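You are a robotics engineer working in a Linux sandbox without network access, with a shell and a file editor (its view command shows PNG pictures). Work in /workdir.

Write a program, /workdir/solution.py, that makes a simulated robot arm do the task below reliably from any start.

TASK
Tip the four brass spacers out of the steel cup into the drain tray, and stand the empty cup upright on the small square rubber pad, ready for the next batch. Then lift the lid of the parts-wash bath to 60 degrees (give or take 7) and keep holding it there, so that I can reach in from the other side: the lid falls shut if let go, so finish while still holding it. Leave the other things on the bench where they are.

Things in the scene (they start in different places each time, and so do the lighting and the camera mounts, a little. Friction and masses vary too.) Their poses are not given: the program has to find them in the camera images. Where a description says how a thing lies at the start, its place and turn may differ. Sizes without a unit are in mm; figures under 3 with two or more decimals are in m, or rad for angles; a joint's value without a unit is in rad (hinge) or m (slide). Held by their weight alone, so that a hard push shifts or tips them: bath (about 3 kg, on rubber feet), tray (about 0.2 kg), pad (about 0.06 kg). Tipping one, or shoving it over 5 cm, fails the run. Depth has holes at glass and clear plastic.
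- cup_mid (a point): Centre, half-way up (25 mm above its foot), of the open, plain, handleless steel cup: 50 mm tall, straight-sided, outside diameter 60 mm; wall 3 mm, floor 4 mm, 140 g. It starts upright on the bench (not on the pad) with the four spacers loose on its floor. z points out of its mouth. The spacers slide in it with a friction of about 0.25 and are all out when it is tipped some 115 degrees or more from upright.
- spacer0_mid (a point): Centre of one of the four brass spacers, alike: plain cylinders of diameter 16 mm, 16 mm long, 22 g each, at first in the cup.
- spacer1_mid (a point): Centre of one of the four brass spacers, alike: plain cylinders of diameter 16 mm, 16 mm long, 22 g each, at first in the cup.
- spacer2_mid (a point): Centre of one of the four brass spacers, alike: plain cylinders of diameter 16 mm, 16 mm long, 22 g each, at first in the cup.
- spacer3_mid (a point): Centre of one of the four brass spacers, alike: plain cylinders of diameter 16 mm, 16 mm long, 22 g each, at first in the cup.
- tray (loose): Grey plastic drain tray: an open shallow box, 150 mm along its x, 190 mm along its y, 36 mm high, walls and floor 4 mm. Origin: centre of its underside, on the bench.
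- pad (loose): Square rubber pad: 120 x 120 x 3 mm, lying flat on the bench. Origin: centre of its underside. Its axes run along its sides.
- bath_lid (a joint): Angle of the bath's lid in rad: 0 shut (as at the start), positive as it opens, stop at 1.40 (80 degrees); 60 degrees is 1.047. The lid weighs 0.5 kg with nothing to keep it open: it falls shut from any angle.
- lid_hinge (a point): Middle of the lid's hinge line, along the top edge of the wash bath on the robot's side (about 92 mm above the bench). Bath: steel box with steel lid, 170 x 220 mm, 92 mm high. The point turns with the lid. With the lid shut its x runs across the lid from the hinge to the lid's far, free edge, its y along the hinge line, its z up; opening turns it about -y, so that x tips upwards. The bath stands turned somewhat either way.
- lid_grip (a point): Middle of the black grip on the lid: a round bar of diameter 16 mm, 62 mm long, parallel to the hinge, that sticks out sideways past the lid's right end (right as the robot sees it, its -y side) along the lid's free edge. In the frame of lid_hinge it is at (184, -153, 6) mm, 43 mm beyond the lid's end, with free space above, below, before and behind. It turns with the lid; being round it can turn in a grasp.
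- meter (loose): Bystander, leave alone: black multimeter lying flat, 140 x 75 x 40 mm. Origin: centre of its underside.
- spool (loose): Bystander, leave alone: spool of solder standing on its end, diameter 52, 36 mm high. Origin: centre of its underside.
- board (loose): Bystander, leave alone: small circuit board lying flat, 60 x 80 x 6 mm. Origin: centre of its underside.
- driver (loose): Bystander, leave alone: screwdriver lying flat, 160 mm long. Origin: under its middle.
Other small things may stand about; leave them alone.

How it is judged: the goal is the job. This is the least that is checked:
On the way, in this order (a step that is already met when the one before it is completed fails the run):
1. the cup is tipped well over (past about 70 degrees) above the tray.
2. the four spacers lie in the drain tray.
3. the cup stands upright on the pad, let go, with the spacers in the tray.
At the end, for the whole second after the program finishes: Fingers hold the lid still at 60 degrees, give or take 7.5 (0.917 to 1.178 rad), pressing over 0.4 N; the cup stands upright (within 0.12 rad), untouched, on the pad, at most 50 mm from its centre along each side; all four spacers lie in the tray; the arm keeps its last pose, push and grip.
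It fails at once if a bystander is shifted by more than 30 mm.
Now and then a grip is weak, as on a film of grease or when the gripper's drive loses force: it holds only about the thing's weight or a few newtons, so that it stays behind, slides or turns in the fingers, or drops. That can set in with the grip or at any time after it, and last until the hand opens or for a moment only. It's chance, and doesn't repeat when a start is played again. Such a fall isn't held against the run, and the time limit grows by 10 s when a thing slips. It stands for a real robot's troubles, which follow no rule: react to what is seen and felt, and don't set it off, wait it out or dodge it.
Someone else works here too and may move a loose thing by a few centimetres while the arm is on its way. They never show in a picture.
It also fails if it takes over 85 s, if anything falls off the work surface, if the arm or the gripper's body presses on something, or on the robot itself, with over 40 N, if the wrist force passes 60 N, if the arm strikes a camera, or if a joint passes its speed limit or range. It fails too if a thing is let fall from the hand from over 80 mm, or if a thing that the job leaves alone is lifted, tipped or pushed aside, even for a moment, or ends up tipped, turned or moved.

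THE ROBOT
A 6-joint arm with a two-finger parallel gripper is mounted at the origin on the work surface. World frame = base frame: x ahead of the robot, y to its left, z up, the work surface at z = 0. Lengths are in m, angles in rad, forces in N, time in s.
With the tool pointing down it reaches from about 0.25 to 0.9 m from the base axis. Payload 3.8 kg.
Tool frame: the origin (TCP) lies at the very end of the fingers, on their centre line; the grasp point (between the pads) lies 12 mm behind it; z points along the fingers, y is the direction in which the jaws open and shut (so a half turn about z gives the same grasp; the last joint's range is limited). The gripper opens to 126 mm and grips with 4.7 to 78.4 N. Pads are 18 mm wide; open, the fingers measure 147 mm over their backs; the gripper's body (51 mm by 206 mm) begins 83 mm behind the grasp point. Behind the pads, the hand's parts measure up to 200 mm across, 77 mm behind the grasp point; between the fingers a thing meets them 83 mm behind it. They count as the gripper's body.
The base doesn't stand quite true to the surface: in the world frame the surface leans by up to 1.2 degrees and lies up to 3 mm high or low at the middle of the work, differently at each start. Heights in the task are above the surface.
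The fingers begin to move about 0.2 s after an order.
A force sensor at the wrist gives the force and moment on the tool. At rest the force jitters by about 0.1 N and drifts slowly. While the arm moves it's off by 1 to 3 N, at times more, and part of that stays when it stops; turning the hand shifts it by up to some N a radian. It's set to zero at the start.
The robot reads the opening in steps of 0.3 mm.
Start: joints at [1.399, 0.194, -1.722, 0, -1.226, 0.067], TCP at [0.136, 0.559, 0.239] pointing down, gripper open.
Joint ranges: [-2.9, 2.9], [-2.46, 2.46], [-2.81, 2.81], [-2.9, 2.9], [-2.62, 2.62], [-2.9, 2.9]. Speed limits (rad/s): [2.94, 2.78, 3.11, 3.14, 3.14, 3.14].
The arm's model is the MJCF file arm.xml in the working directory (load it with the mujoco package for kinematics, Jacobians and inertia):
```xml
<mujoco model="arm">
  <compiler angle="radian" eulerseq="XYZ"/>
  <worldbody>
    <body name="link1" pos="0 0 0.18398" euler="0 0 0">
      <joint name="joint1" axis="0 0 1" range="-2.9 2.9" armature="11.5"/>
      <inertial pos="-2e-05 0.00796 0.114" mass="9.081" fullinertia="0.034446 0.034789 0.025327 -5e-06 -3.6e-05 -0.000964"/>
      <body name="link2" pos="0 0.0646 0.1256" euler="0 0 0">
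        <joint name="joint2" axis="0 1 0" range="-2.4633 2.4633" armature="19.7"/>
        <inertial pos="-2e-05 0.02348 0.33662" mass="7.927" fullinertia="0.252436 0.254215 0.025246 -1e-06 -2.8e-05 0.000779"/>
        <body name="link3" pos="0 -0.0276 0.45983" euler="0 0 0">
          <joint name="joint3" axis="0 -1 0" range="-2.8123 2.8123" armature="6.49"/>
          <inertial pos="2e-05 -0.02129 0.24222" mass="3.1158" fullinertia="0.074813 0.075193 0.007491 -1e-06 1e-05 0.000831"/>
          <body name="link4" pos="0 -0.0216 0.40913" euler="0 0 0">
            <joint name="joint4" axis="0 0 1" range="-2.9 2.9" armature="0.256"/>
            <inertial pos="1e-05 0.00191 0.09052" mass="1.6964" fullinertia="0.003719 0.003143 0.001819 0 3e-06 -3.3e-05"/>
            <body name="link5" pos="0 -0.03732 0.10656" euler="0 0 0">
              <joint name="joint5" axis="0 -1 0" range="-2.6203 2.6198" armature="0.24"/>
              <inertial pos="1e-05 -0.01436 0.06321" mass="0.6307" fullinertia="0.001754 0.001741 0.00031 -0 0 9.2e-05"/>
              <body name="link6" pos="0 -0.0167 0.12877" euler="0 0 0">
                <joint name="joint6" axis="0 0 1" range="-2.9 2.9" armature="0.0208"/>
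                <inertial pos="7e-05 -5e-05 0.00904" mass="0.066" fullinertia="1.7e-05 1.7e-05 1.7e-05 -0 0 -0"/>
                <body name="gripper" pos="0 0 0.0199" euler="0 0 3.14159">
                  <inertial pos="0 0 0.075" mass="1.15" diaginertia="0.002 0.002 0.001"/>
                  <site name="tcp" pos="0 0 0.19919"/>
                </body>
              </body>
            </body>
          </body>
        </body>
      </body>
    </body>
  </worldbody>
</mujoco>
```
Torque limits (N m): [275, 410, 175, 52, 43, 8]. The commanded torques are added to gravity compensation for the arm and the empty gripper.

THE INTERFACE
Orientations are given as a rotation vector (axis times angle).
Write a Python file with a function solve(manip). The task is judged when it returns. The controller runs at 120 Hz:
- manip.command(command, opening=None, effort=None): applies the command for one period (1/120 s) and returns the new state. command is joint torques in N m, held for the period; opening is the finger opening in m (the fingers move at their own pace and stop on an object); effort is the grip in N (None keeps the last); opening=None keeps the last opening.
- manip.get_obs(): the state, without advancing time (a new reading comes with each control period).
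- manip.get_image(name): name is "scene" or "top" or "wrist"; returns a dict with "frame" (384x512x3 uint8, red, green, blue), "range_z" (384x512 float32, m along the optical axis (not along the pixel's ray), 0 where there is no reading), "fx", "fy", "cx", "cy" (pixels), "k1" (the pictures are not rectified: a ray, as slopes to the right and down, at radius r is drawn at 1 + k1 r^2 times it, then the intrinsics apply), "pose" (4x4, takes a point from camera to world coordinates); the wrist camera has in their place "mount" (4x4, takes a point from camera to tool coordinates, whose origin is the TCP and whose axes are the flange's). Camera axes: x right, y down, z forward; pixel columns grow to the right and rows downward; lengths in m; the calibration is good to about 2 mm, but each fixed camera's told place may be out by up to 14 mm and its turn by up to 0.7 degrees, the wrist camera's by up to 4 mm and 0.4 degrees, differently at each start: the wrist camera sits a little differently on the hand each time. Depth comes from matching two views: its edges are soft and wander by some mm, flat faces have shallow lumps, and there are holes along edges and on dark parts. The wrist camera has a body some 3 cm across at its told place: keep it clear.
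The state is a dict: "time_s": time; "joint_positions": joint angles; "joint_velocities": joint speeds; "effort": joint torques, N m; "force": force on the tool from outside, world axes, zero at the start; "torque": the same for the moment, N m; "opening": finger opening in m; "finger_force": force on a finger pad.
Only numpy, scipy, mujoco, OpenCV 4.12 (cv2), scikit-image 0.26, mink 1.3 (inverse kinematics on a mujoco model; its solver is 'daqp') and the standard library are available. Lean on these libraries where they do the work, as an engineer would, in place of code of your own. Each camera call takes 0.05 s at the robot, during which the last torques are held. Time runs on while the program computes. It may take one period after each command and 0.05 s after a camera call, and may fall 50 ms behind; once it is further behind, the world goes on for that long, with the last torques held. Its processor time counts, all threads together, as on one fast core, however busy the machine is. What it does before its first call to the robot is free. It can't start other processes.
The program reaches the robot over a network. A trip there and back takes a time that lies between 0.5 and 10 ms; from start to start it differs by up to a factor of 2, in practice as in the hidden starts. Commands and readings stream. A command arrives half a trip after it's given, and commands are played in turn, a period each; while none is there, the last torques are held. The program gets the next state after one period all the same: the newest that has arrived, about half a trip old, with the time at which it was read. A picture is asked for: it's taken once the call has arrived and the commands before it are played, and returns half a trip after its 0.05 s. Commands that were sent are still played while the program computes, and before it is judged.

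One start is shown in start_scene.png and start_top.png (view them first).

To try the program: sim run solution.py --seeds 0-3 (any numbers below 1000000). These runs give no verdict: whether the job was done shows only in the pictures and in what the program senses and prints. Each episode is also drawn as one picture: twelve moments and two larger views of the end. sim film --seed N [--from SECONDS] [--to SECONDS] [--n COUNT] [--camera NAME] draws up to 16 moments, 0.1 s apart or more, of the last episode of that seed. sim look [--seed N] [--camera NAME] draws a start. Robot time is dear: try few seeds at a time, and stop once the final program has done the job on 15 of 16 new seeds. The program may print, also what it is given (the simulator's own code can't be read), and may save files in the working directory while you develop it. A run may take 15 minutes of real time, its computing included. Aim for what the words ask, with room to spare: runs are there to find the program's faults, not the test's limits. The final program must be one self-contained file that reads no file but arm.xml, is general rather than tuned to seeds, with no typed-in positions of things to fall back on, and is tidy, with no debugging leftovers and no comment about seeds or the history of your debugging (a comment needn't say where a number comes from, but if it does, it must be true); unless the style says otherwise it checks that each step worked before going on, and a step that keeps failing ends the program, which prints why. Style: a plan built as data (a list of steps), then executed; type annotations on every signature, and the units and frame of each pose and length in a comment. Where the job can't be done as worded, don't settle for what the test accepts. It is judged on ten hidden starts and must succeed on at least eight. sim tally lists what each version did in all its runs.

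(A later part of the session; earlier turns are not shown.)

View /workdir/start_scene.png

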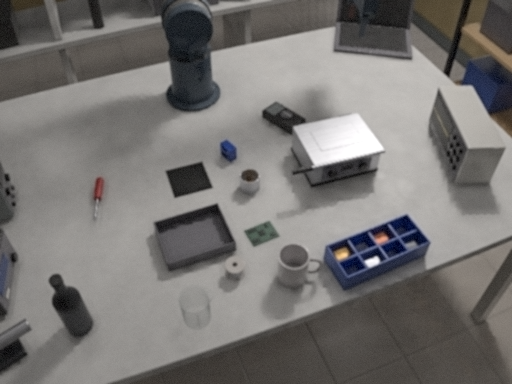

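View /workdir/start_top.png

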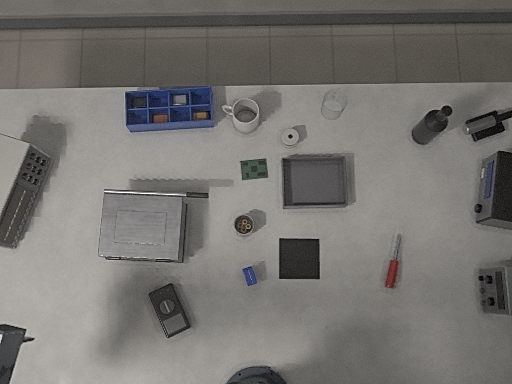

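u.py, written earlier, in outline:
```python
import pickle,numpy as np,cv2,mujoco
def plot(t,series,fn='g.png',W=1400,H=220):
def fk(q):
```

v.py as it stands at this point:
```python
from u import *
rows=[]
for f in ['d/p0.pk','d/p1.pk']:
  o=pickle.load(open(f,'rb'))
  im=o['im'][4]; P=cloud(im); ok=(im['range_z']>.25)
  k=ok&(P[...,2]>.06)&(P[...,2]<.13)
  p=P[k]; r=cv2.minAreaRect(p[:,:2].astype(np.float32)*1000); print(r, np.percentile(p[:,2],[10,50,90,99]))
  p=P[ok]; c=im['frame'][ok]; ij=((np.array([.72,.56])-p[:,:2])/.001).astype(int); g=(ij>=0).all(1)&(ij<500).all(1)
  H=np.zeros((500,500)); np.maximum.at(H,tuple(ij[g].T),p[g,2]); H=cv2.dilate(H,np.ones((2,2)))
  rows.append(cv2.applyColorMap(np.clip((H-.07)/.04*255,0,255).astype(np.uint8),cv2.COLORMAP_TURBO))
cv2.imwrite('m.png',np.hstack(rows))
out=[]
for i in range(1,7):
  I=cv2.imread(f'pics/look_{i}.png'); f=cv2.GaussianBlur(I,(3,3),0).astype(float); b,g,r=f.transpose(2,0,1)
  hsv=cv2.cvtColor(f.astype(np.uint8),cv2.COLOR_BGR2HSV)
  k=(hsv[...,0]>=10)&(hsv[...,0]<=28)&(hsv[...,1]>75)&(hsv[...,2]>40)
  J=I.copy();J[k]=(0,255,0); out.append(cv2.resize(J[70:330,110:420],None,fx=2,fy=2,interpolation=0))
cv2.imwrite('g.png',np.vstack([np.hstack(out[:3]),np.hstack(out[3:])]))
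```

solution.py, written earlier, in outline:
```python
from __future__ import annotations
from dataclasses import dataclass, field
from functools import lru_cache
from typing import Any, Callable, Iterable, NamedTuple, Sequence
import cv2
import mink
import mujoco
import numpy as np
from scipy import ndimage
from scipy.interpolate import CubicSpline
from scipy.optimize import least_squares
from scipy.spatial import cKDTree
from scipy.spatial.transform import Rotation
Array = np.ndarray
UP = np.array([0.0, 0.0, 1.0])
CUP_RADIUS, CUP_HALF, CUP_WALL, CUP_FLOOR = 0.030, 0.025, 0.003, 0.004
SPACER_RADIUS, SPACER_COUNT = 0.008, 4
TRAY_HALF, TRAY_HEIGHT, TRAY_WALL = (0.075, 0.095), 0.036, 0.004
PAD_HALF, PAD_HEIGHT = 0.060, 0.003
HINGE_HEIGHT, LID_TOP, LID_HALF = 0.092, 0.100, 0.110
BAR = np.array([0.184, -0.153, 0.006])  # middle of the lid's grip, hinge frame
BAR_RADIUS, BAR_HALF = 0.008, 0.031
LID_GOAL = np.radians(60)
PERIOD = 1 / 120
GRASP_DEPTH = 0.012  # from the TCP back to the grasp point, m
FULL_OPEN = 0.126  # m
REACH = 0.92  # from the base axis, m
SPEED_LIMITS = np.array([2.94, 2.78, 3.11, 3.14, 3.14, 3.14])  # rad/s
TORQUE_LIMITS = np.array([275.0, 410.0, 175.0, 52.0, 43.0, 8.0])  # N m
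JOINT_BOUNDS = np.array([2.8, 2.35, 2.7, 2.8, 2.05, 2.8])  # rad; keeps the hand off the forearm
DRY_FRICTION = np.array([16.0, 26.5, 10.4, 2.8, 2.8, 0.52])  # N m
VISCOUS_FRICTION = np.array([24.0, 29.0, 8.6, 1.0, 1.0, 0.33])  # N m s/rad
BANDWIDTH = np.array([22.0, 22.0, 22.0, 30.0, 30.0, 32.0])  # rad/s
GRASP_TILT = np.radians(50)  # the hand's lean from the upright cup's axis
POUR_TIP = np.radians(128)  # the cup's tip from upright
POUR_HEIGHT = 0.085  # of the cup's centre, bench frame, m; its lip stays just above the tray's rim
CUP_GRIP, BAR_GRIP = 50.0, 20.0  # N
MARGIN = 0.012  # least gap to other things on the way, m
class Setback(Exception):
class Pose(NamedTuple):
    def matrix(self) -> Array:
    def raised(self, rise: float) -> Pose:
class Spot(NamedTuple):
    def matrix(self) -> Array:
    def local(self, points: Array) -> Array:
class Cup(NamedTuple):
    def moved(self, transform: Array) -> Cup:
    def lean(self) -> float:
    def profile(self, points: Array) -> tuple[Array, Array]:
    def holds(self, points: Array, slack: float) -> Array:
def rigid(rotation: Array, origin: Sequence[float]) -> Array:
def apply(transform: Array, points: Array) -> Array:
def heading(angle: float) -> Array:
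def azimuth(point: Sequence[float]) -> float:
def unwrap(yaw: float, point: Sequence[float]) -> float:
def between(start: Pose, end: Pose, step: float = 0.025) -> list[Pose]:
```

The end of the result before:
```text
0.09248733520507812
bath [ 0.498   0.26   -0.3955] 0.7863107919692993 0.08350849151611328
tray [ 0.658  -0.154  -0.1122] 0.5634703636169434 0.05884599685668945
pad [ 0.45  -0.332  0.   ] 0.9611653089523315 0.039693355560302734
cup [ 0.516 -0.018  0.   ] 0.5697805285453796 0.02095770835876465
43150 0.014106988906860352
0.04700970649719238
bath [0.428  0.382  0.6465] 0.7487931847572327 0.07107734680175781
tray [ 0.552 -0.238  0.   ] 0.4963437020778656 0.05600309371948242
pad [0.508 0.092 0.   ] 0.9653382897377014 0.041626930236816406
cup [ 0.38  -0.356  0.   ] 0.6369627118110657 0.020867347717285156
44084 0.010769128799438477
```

```bash
cd /workdir; cat > go.sh <<'E'
cat solution.py tail.py $2 > dbg.py; sim run dbg.py --seeds $1
E
sh go.sh 1-2
```

```text
seed 1: ran (27.13 s, 0.67 s of it while the program computed)
  peaks (forces smoothed over 0.04 s; joint_speed as a share of its limit): {'wrist_N': 23.44, 'joint_speed': 0.55}
  printed:
    survey 0.0
      0.0  find bath [0.456, 0.368, 0.6465] 0.75
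      0.0  find tray [0.58, -0.252, 0.0] 0.50
      0.0  find pad [0.536, 0.08, 0.0] 0.97
      0.0  find cup [0.41, -0.37, 0.0] 0.64
      4.6  find bath [0.434, 0.362, 0.6699] 0.76
      4.6  find tray [0.56, -0.254, -0.04] 0.80
    pick_cup 4.6333
      6.0  cup [0.3884, -0.3773, 0.0346] lean 0.8 share 0.75 
      6.0  chose [0.3884, -0.3773, 0.025, -2.5162, 0.8727] gap 0.031
      8.6  cup [0.3908, -0.3832, 0.0321] lean 0.5 share 0.95 
      9.9  cup [0.3907, -0.3831, 0.0234] lean 179.8 share 0.99 
     11.5  cup [0.3926, -0.3852, 0.0291] lean 0.2 share 0.97 hand [-3.1 -3.2 -2.5] 49.8
     12.0  cup [0.3915, -0.3871, 0.0452] lean 178.8 share 0.97 hand [ 4.6 -3.   1.9] -128.9
    pour 12.0083
     12.0  chose [0.5585, -0.2739, 0.085, -1.6476, -1.3614] gap 0.040
     14.2  cup [0.5611, -0.2778, 0.0739] lean 178.4 share 0.97 hand [10.5 -3.1  4.3] -128.4
     16.3  cup [0.5607, -0.2852, 0.0834] lean 114.7 share 0.97 hand [10.1 -3.2  4. ] -128.7
     19.1  cup [0.5609, -0.2803, 0.0939] lean 50.9 share 0.99 hand [ 9.9 -3.1  3.8] -128.9
     22.8  cup [0.5614, -0.2775, 0.0748] lean 178.8 share 0.97 hand [10.  -3.2  3.8] -128.8
    place_cup 22.8417
     22.8  chose [0.514, 0.074, 0.028, -1.6023, 0.8727] gap 0.019
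     25.2  cup [0.5163, 0.0698, 0.0667] lean 178.3 share 0.97 hand [10.4 -3.2  4.1] -128.9
    Traceback (most recent call last):
      File "/workdir/dbg.py", line 784, in solve
        try: _solve(_M(manip))
             ~~~~~~^^^^^^^^^^^
      File "/workdir/dbg.py", line 750, in solve
        step(cell)
        ~~~~^^^^^^
      File "/workdir/dbg.py", line 711, in place_cup
        cell.move(down.raised(0.008), 0.15)
        ~~~~~~~~~^^^^^^^^^^^^^^^^^^^^^^^^^^
      File "/workdir/dbg.py", line 576, in move
        raise Setback("the cup slipped out of the fingers" if self.cup_gone() else "the hand met something")
    program.Setback: the hand met something
    saved d/r7825.pk  25.8
seed 2: stopped at 17.02 s: the arm or the gripper's body pressed on something with over 40 N (arm wrist1 on bath_lid_c1) (17.02 s, 0.72 s of it while the program computed)
  peaks (forces smoothed over 0.04 s; joint_speed as a share of its limit): {'wrist_N': 5.09, 'joint_speed': 0.43}; upsets: ['tray was moved 19 mm at 8.7 s']
  printed:
    survey 0.0
      0.0  find bath [0.484, 0.234, -0.4221] 0.78
      0.0  find tray [0.644, -0.18, -0.1122] 0.56
      0.0  find pad [0.436, -0.358, 0.0] 0.96
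      0.0  find cup [0.502, -0.048, 0.0] 0.58
      4.6  find bath [0.48, 0.256, -0.4221] 0.74
      4.6  find tray [0.636, -0.154, -0.1522] 0.77
    pick_cup 4.6
      5.9  cup [0.5001, -0.0155, 0.0339] lean 2.5 share 0.76 
      5.9  chose [0.5001, -0.0155, 0.025, -1.2527, 0.8727] gap 0.016
      8.0  cup [0.502, -0.0126, 0.0325] lean 0.1 share 0.92 
      9.4  cup [0.5023, -0.0125, 0.0256] lean 179.3 share 0.98 
     10.9  cup [0.5013, -0.0128, 0.0322] lean 0.2 share 0.97 hand [-5.7  0.2 -4.3] 49.8
     11.4  cup [0.5025, -0.0121, 0.0504] lean 179.7 share 0.97 hand [-0.7  0.1 -0. ] -130.2
    pour 11.4083
     11.4  chose [0.6347, -0.174, 0.085, -1.6338, -1.3614] gap 0.040
     13.5  cup [0.6342, -0.1733, 0.0854] lean 179.5 share 0.98 hand [-1.   0.1 -0.3] -130.4
     15.3  cup [0.6348, -0.1733, 0.0858] lean 116.1 share 0.98 hand [-0.9  0.1 -0.1] -130.1
seed 1 drawn, picture: /workdir/pics/film_4_1.png
seed 2 drawn, picture: /workdir/pics/film_4_2.png
2 run
```

```bash
cd /workdir; ls d; cat > show.py <<'E'
from u import *
import sys
o=pickle.load(open(sys.argv[1],'rb')); ims=o['im']
if len(sys.argv)>2: ims=[ims[i] for i in eval(sys.argv[2])]
rows=[]
for i,im in enumerate(ims):
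    z=im['range_z']; f=im['frame'][...,::-1].copy(); cv2.putText(f,'%d %.1f'%([id(x) for x in o['im']].index(id(im)),im['t']),(5,20),0,.7,(0,255,255),2)
    rows.append(f)
    if len(sys.argv)>3:
        lo,hi=np.percentile(z[z>0],[20,70]);c=cv2.applyColorMap(np.clip((z-lo)/(hi-lo)*255,0,255).astype(np.uint8),cv2.COLORMAP_TURBO); c[z==0]=0; rows.append(c)
while len(rows)%4: rows.append(rows[0]*0)
cv2.imwrite('m.png',np.vstack([np.hstack(rows[i:i+4]) for i in range(0,len(rows),4)]))
L=o['log']; X=np.array([fk(a)[:3,3]-fk(b)[:3,3] for a,b in zip(L[:,1:7],L[:,7:13])])
plot(L[:,0],{'err':L[:,1:7]-L[:,7:13],'xerr':X,'q':L[:,7:13],'tauw':L[:,22:25],'F':L[:,25:28],'op':L[:,28],'ff':L[:,29]},H=180)
E
python show.py d/r7825.pk
```

View /workdir/m.png

View /workdir/g.png

View /workdir/pics/film_4_2.png

View /workdir/pics/film_4_1.png

```text
p0.pk
p1.pk
r7825.pk
```

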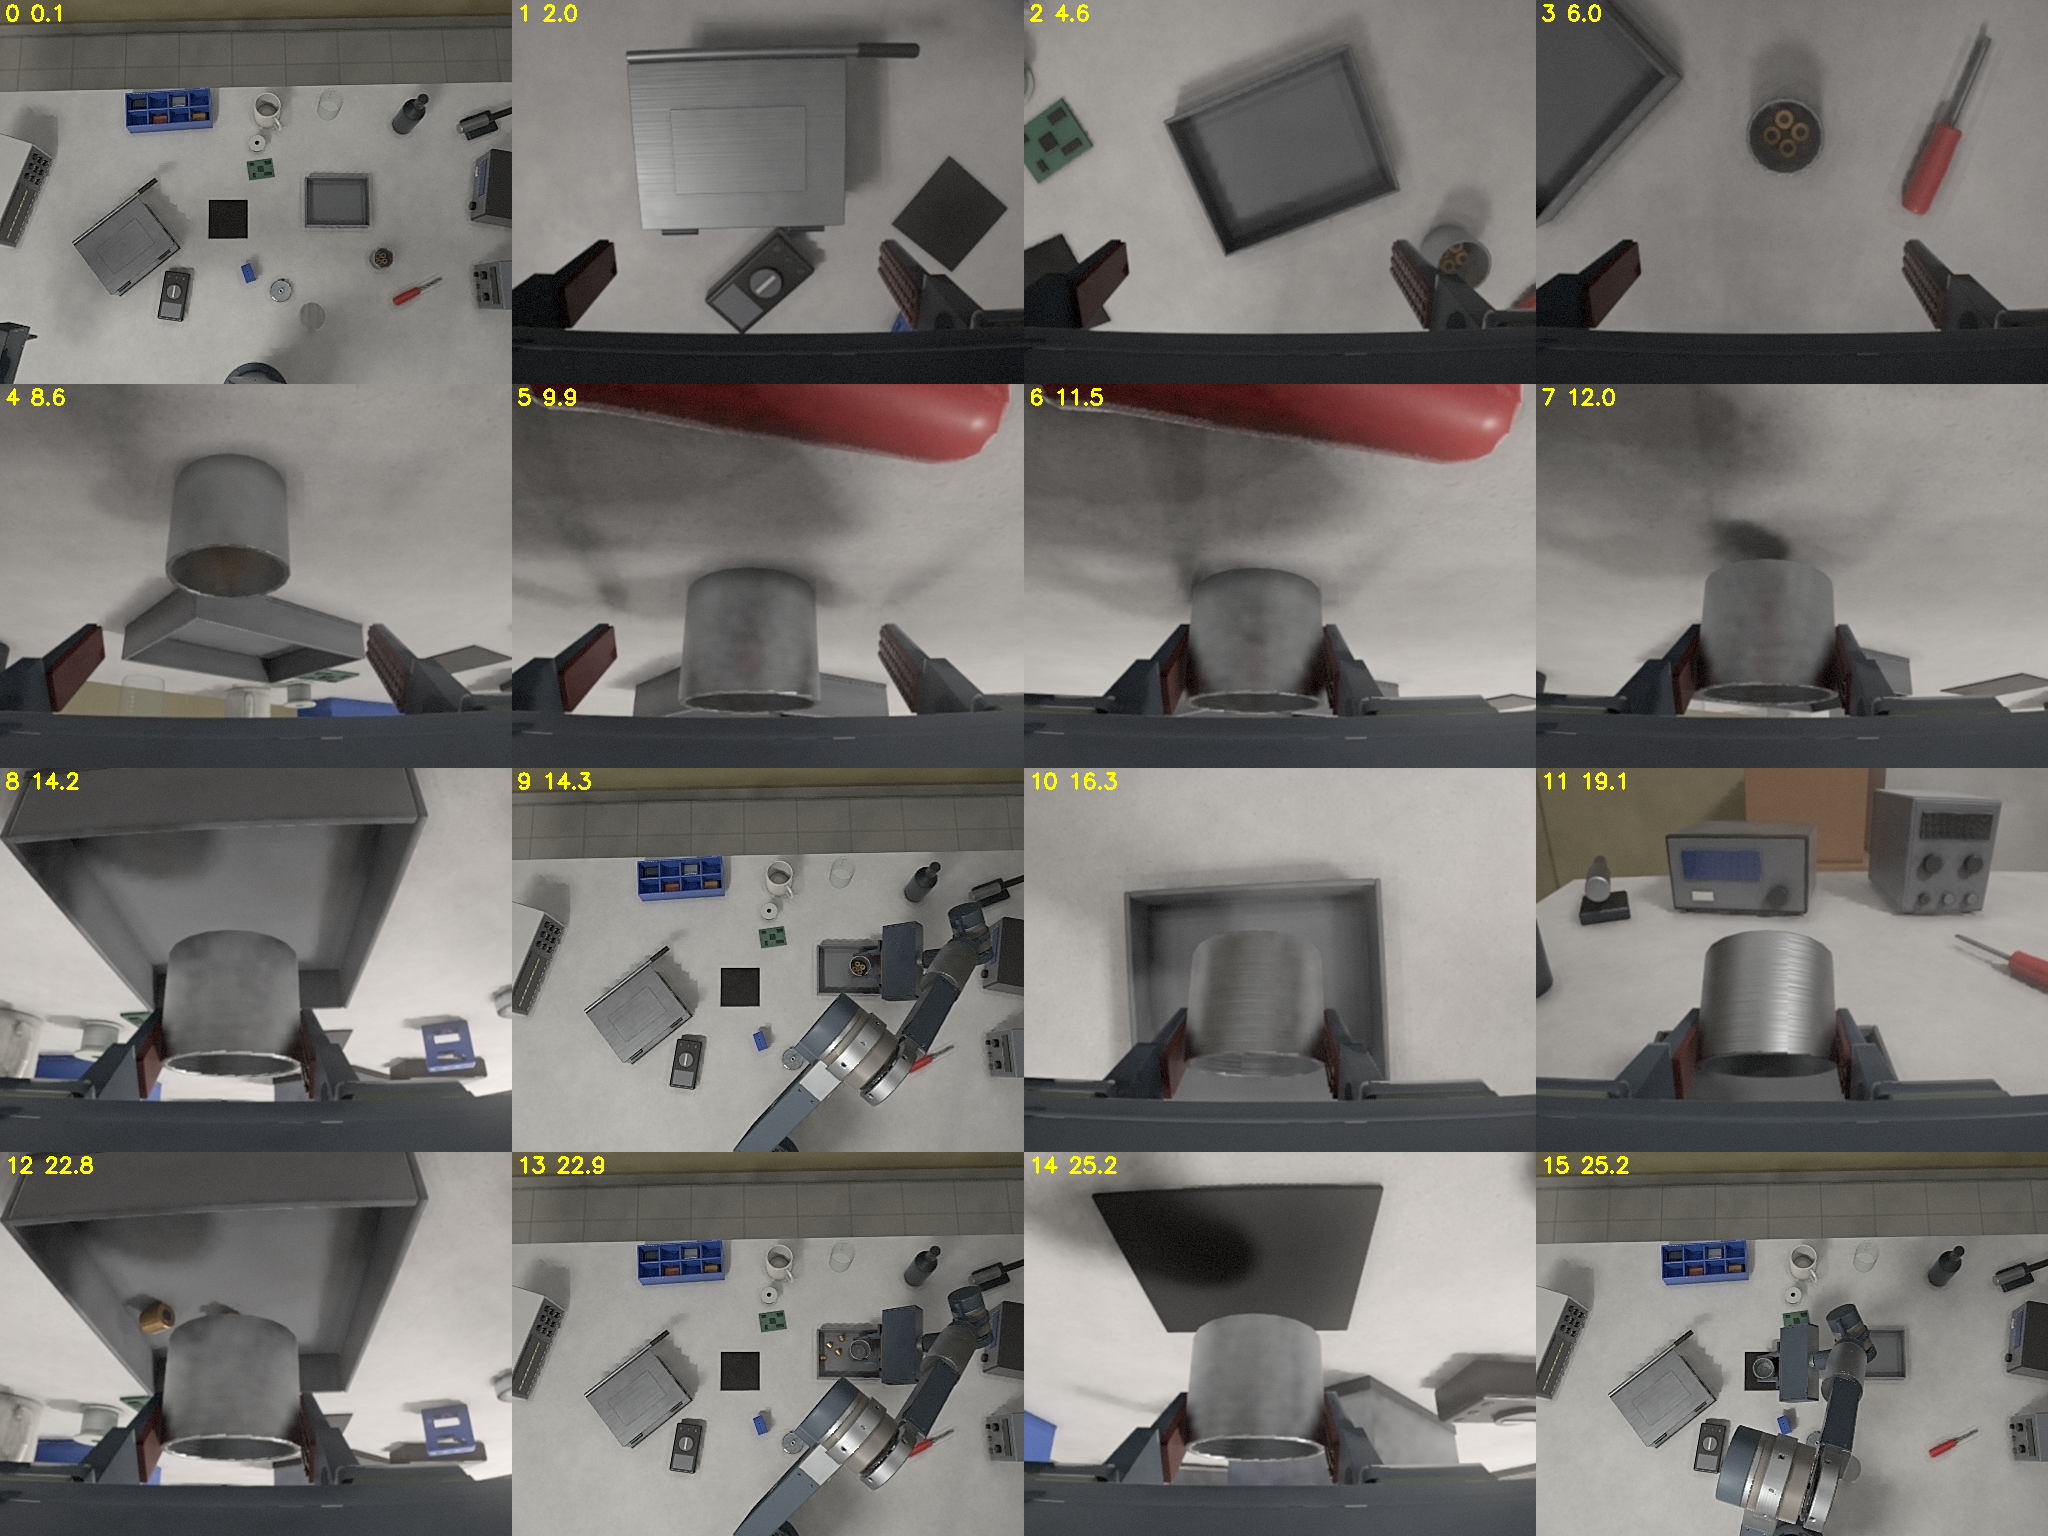

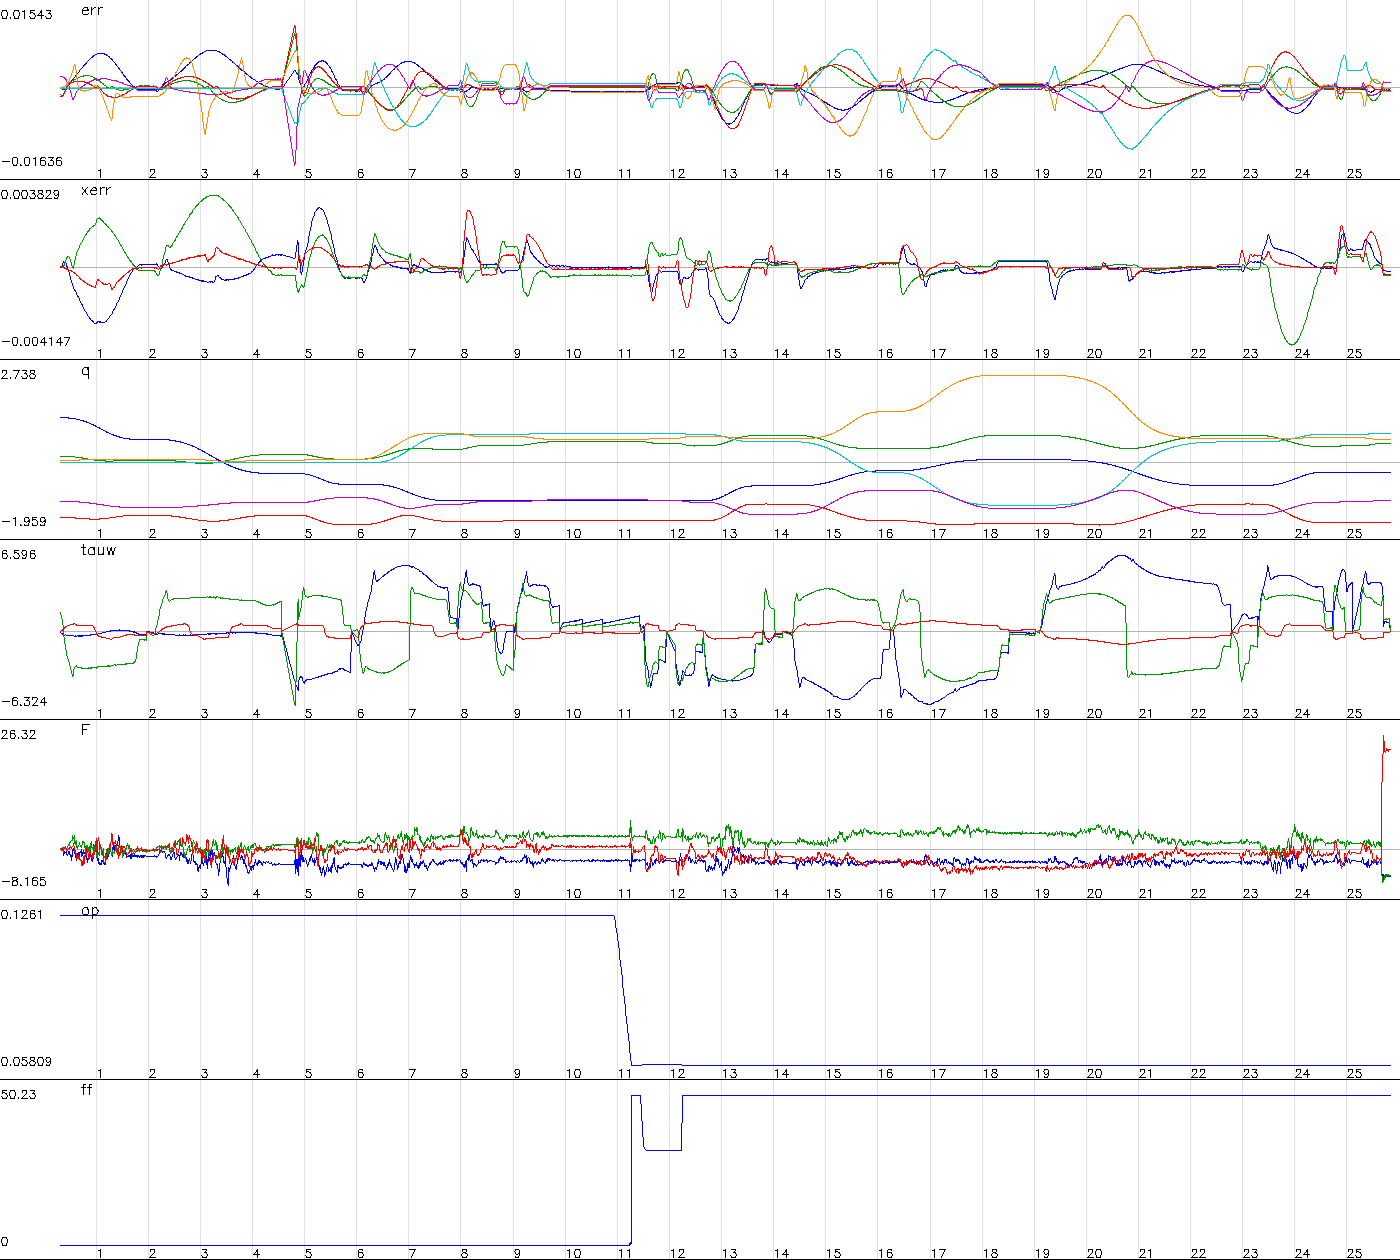

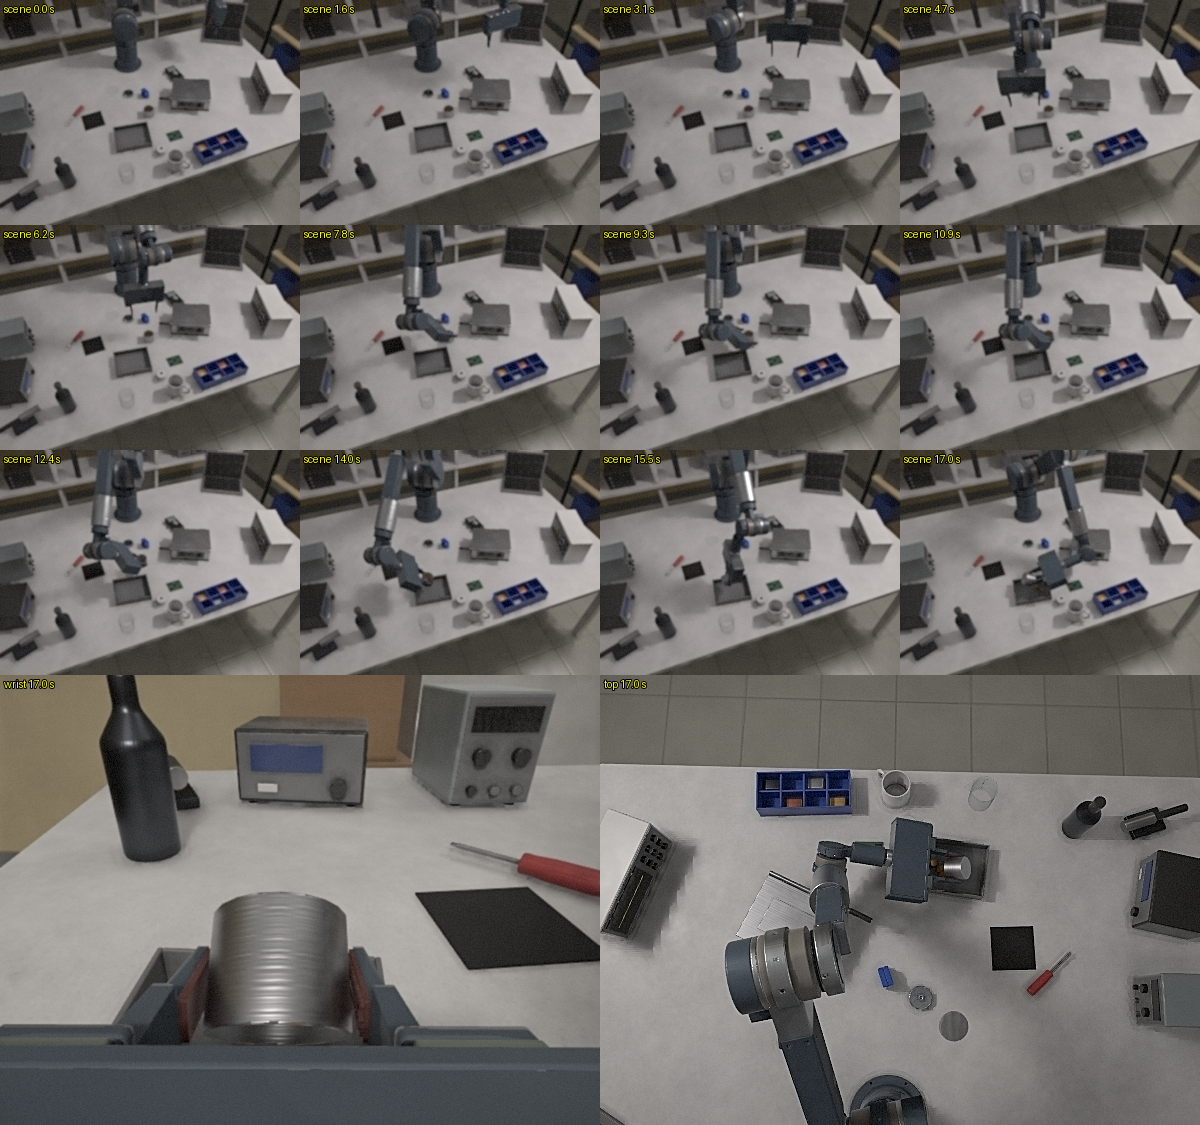

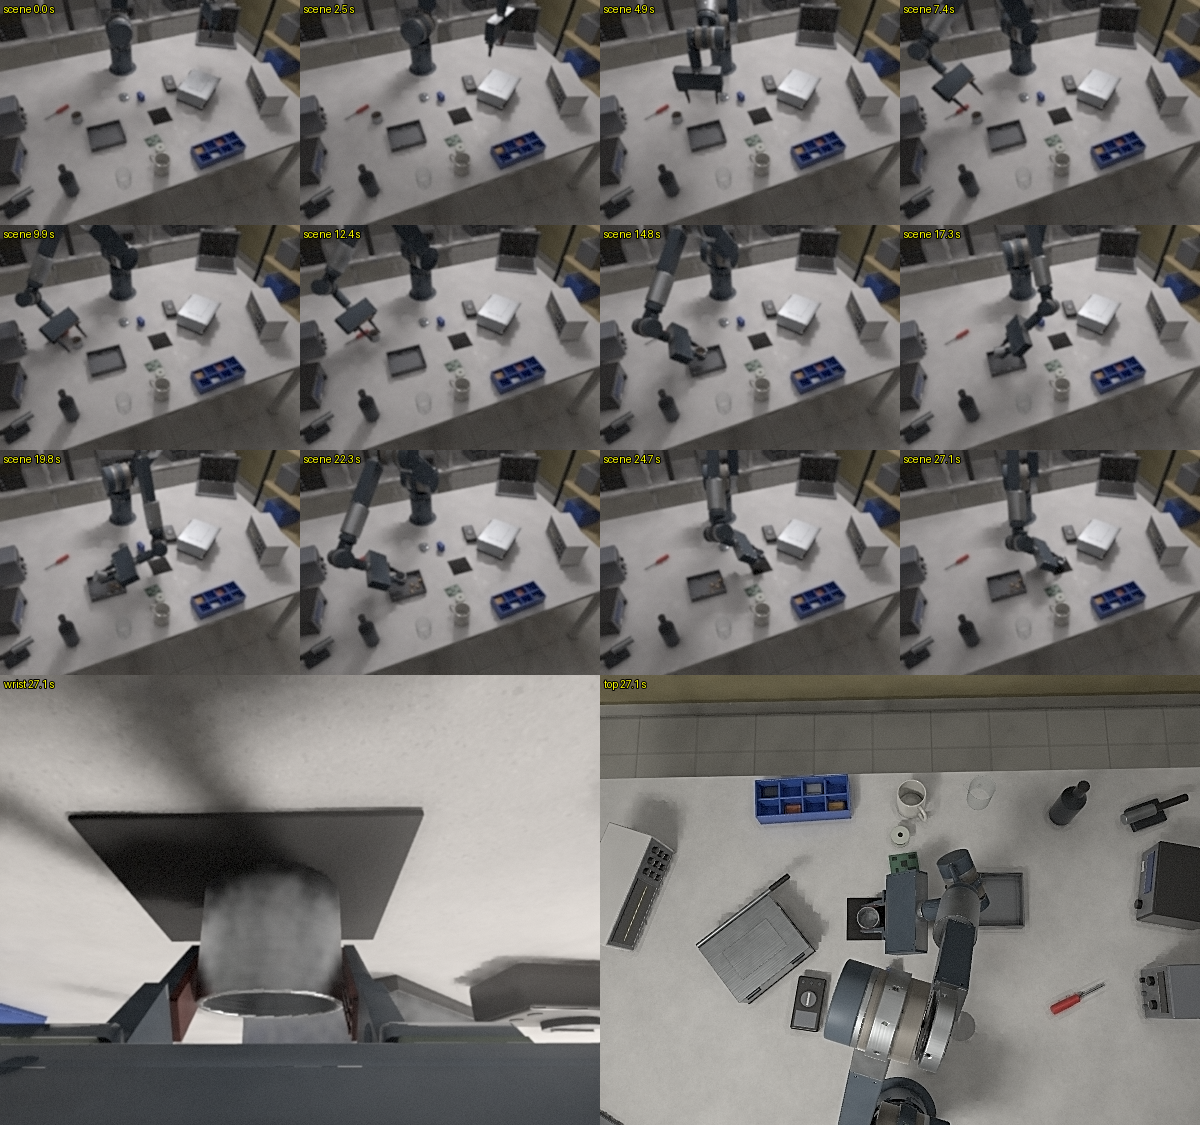

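```bash
cd /workdir; cat > v.py <<'E'
from u import *
import solution as S
o=pickle.load(open('d/r7825.pk','rb'))
def scat(ps,sc,W=500):
    im=np.full((W,W,3),255,np.uint8)
    for k in np.arange(-1,1,50/sc/1 if 0 else (0.05 if sc<3000 else .01)):
        x=int(W/2+k*sc); cv2.line(im,(x,0),(x,W),(220,)*3); cv2.line(im,(0,x),(W,x),(220,)*3)
    cv2.circle(im,(W//2,W//2),3,(0,0,0),-1)
    for p,c in zip(ps,[(255,0,0),(0,150,0),(0,0,255),(200,0,200),(0,200,200)]):
        ij=(W/2+p*[sc,-sc]).astype(int); ij=ij[((ij>=0)&(ij<W)).all(1)]; im[ij[:,1],ij[:,0]]=c
    return im
tops=[im for im in o['im'][1:] if im['name']=='top']
out=[]
for body in ['link4','link5','gripper']:
    ps=[]
    for im in tops:
        v=S.make_view(im,im['bench']@im['top'],0); fk(im['q']); b=d.body(body)
        k=v.measured&(v.points[:,2]>.1); ps.append((v.points[k]-b.xpos)@b.xmat.reshape(3,3))
    ps=[p[np.linalg.norm(p,axis=1)<.22] for p in ps]
    out.append(np.vstack([scat([p[:,[1,2]] for p in ps],1200),scat([p[:,[0,2]] for p in ps],1200)]))
cv2.imwrite('m.png',np.hstack(out))
out=[]
for i in [5,6,7,8,11]:
    im=o['im'][i]; p=(cloud(im)-fk(im['q'])[:3,3])@fk(im['q'])[:3,:3]+[0,0,.012]; p=p[im['range_z']>0]; p=p[np.linalg.norm(p,axis=1)<.09]
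    out.append(np.vstack([scat([p[abs(p[:,1])<.012][:,[0,2]]*[1,-1],p[(abs(p[:,1])>.012)&(abs(p[:,1])<.026)][:,[0,2]]*[1,-1],p[abs(p[:,1])>.026][:,[0,2]]*[1,-1]],3500,400),scat([p[:,[1,2]]*[1,-1]],3500,400)]))
cv2.imwrite('g.png',np.hstack(out))
L=o['log'];k=(L[:,0]>11.2)&(L[:,0]<12.4);print(L[k][::4][:,[0,25,26,27,28,29]])
E
python v.py
```

View /workdir/m.png

View /workdir/g.png

```text
[[11.2083 -2.5892  2.9846  0.8338  0.0719  0.    ]
 [11.2417 -2.5047  3.134   0.4001  0.0646  0.2067]
 [11.275   0.3323  2.6697 -0.1386  0.0581 50.228 ]
 [11.3083 -2.49    2.9759 -0.2218  0.0581 49.9865]
 [11.3417 -2.6529  3.0138 -0.7502  0.0581 49.9872]
 [11.375  -2.2755  3.0741 -0.4076  0.0581 49.9871]
 [11.4083 -2.4663  2.9757 -0.6437  0.0581 49.9875]
 [11.4417 -2.4572  2.8748 -0.3885  0.0581 49.9871]
 [11.5333 -2.3213  2.5019 -1.3769  0.0584 32.1283]
 [11.5667 -3.4061  4.2839 -5.0941  0.0584 31.6767]
 [11.6    -4.2674  2.4544 -4.3991  0.0584 31.567 ]
 [11.6333 -4.2026  2.1582 -3.0348  0.0584 31.5418]
 [11.6667 -3.3284  1.4523 -1.4362  0.0584 31.5353]
 [11.7    -3.3542  2.9447 -1.3514  0.0584 31.5336]
 [11.7333 -2.5158  2.2867  0.5571  0.0584 31.5331]
 [11.7667 -2.5091  3.0689  0.4234  0.0584 31.5333]
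 [11.8    -2.4886  2.9186 -2.9446  0.0584 31.5329]
 [11.8333 -2.4054  2.9019 -1.4599  0.0584 31.5329]
 [11.8667 -2.9183  3.1937 -1.8291  0.0584 31.5331]
 [11.9    -2.8033  3.1188 -1.7453  0.0584 31.5329]
 [11.9333 -2.4058  2.7318 -1.8461  0.0584 31.5333]
 [12.125  -2.2506  2.6861 -2.3175  0.0584 31.5332]
 [12.1583 -3.0251  4.4998 -5.5861  0.0584 31.5337]
 [12.1917 -3.743   2.9221 -3.1023  0.0584 31.5318]
 [12.225  -2.532   3.5558 -2.0505  0.0584 31.5329]
 [12.2583 -2.8616  4.2557 -3.9975  0.0581 50.0021]
 [12.2917 -2.0308  2.793  -1.96    0.0581 50.0002]
 [12.325  -1.2813  2.3421 -1.9526  0.0581 50.0003]
 [12.3583 -2.107   3.0336 -0.7193  0.0581 50.0001]
 [12.3917 -1.5387  2.3161  0.3149  0.0581 49.9998]]
```

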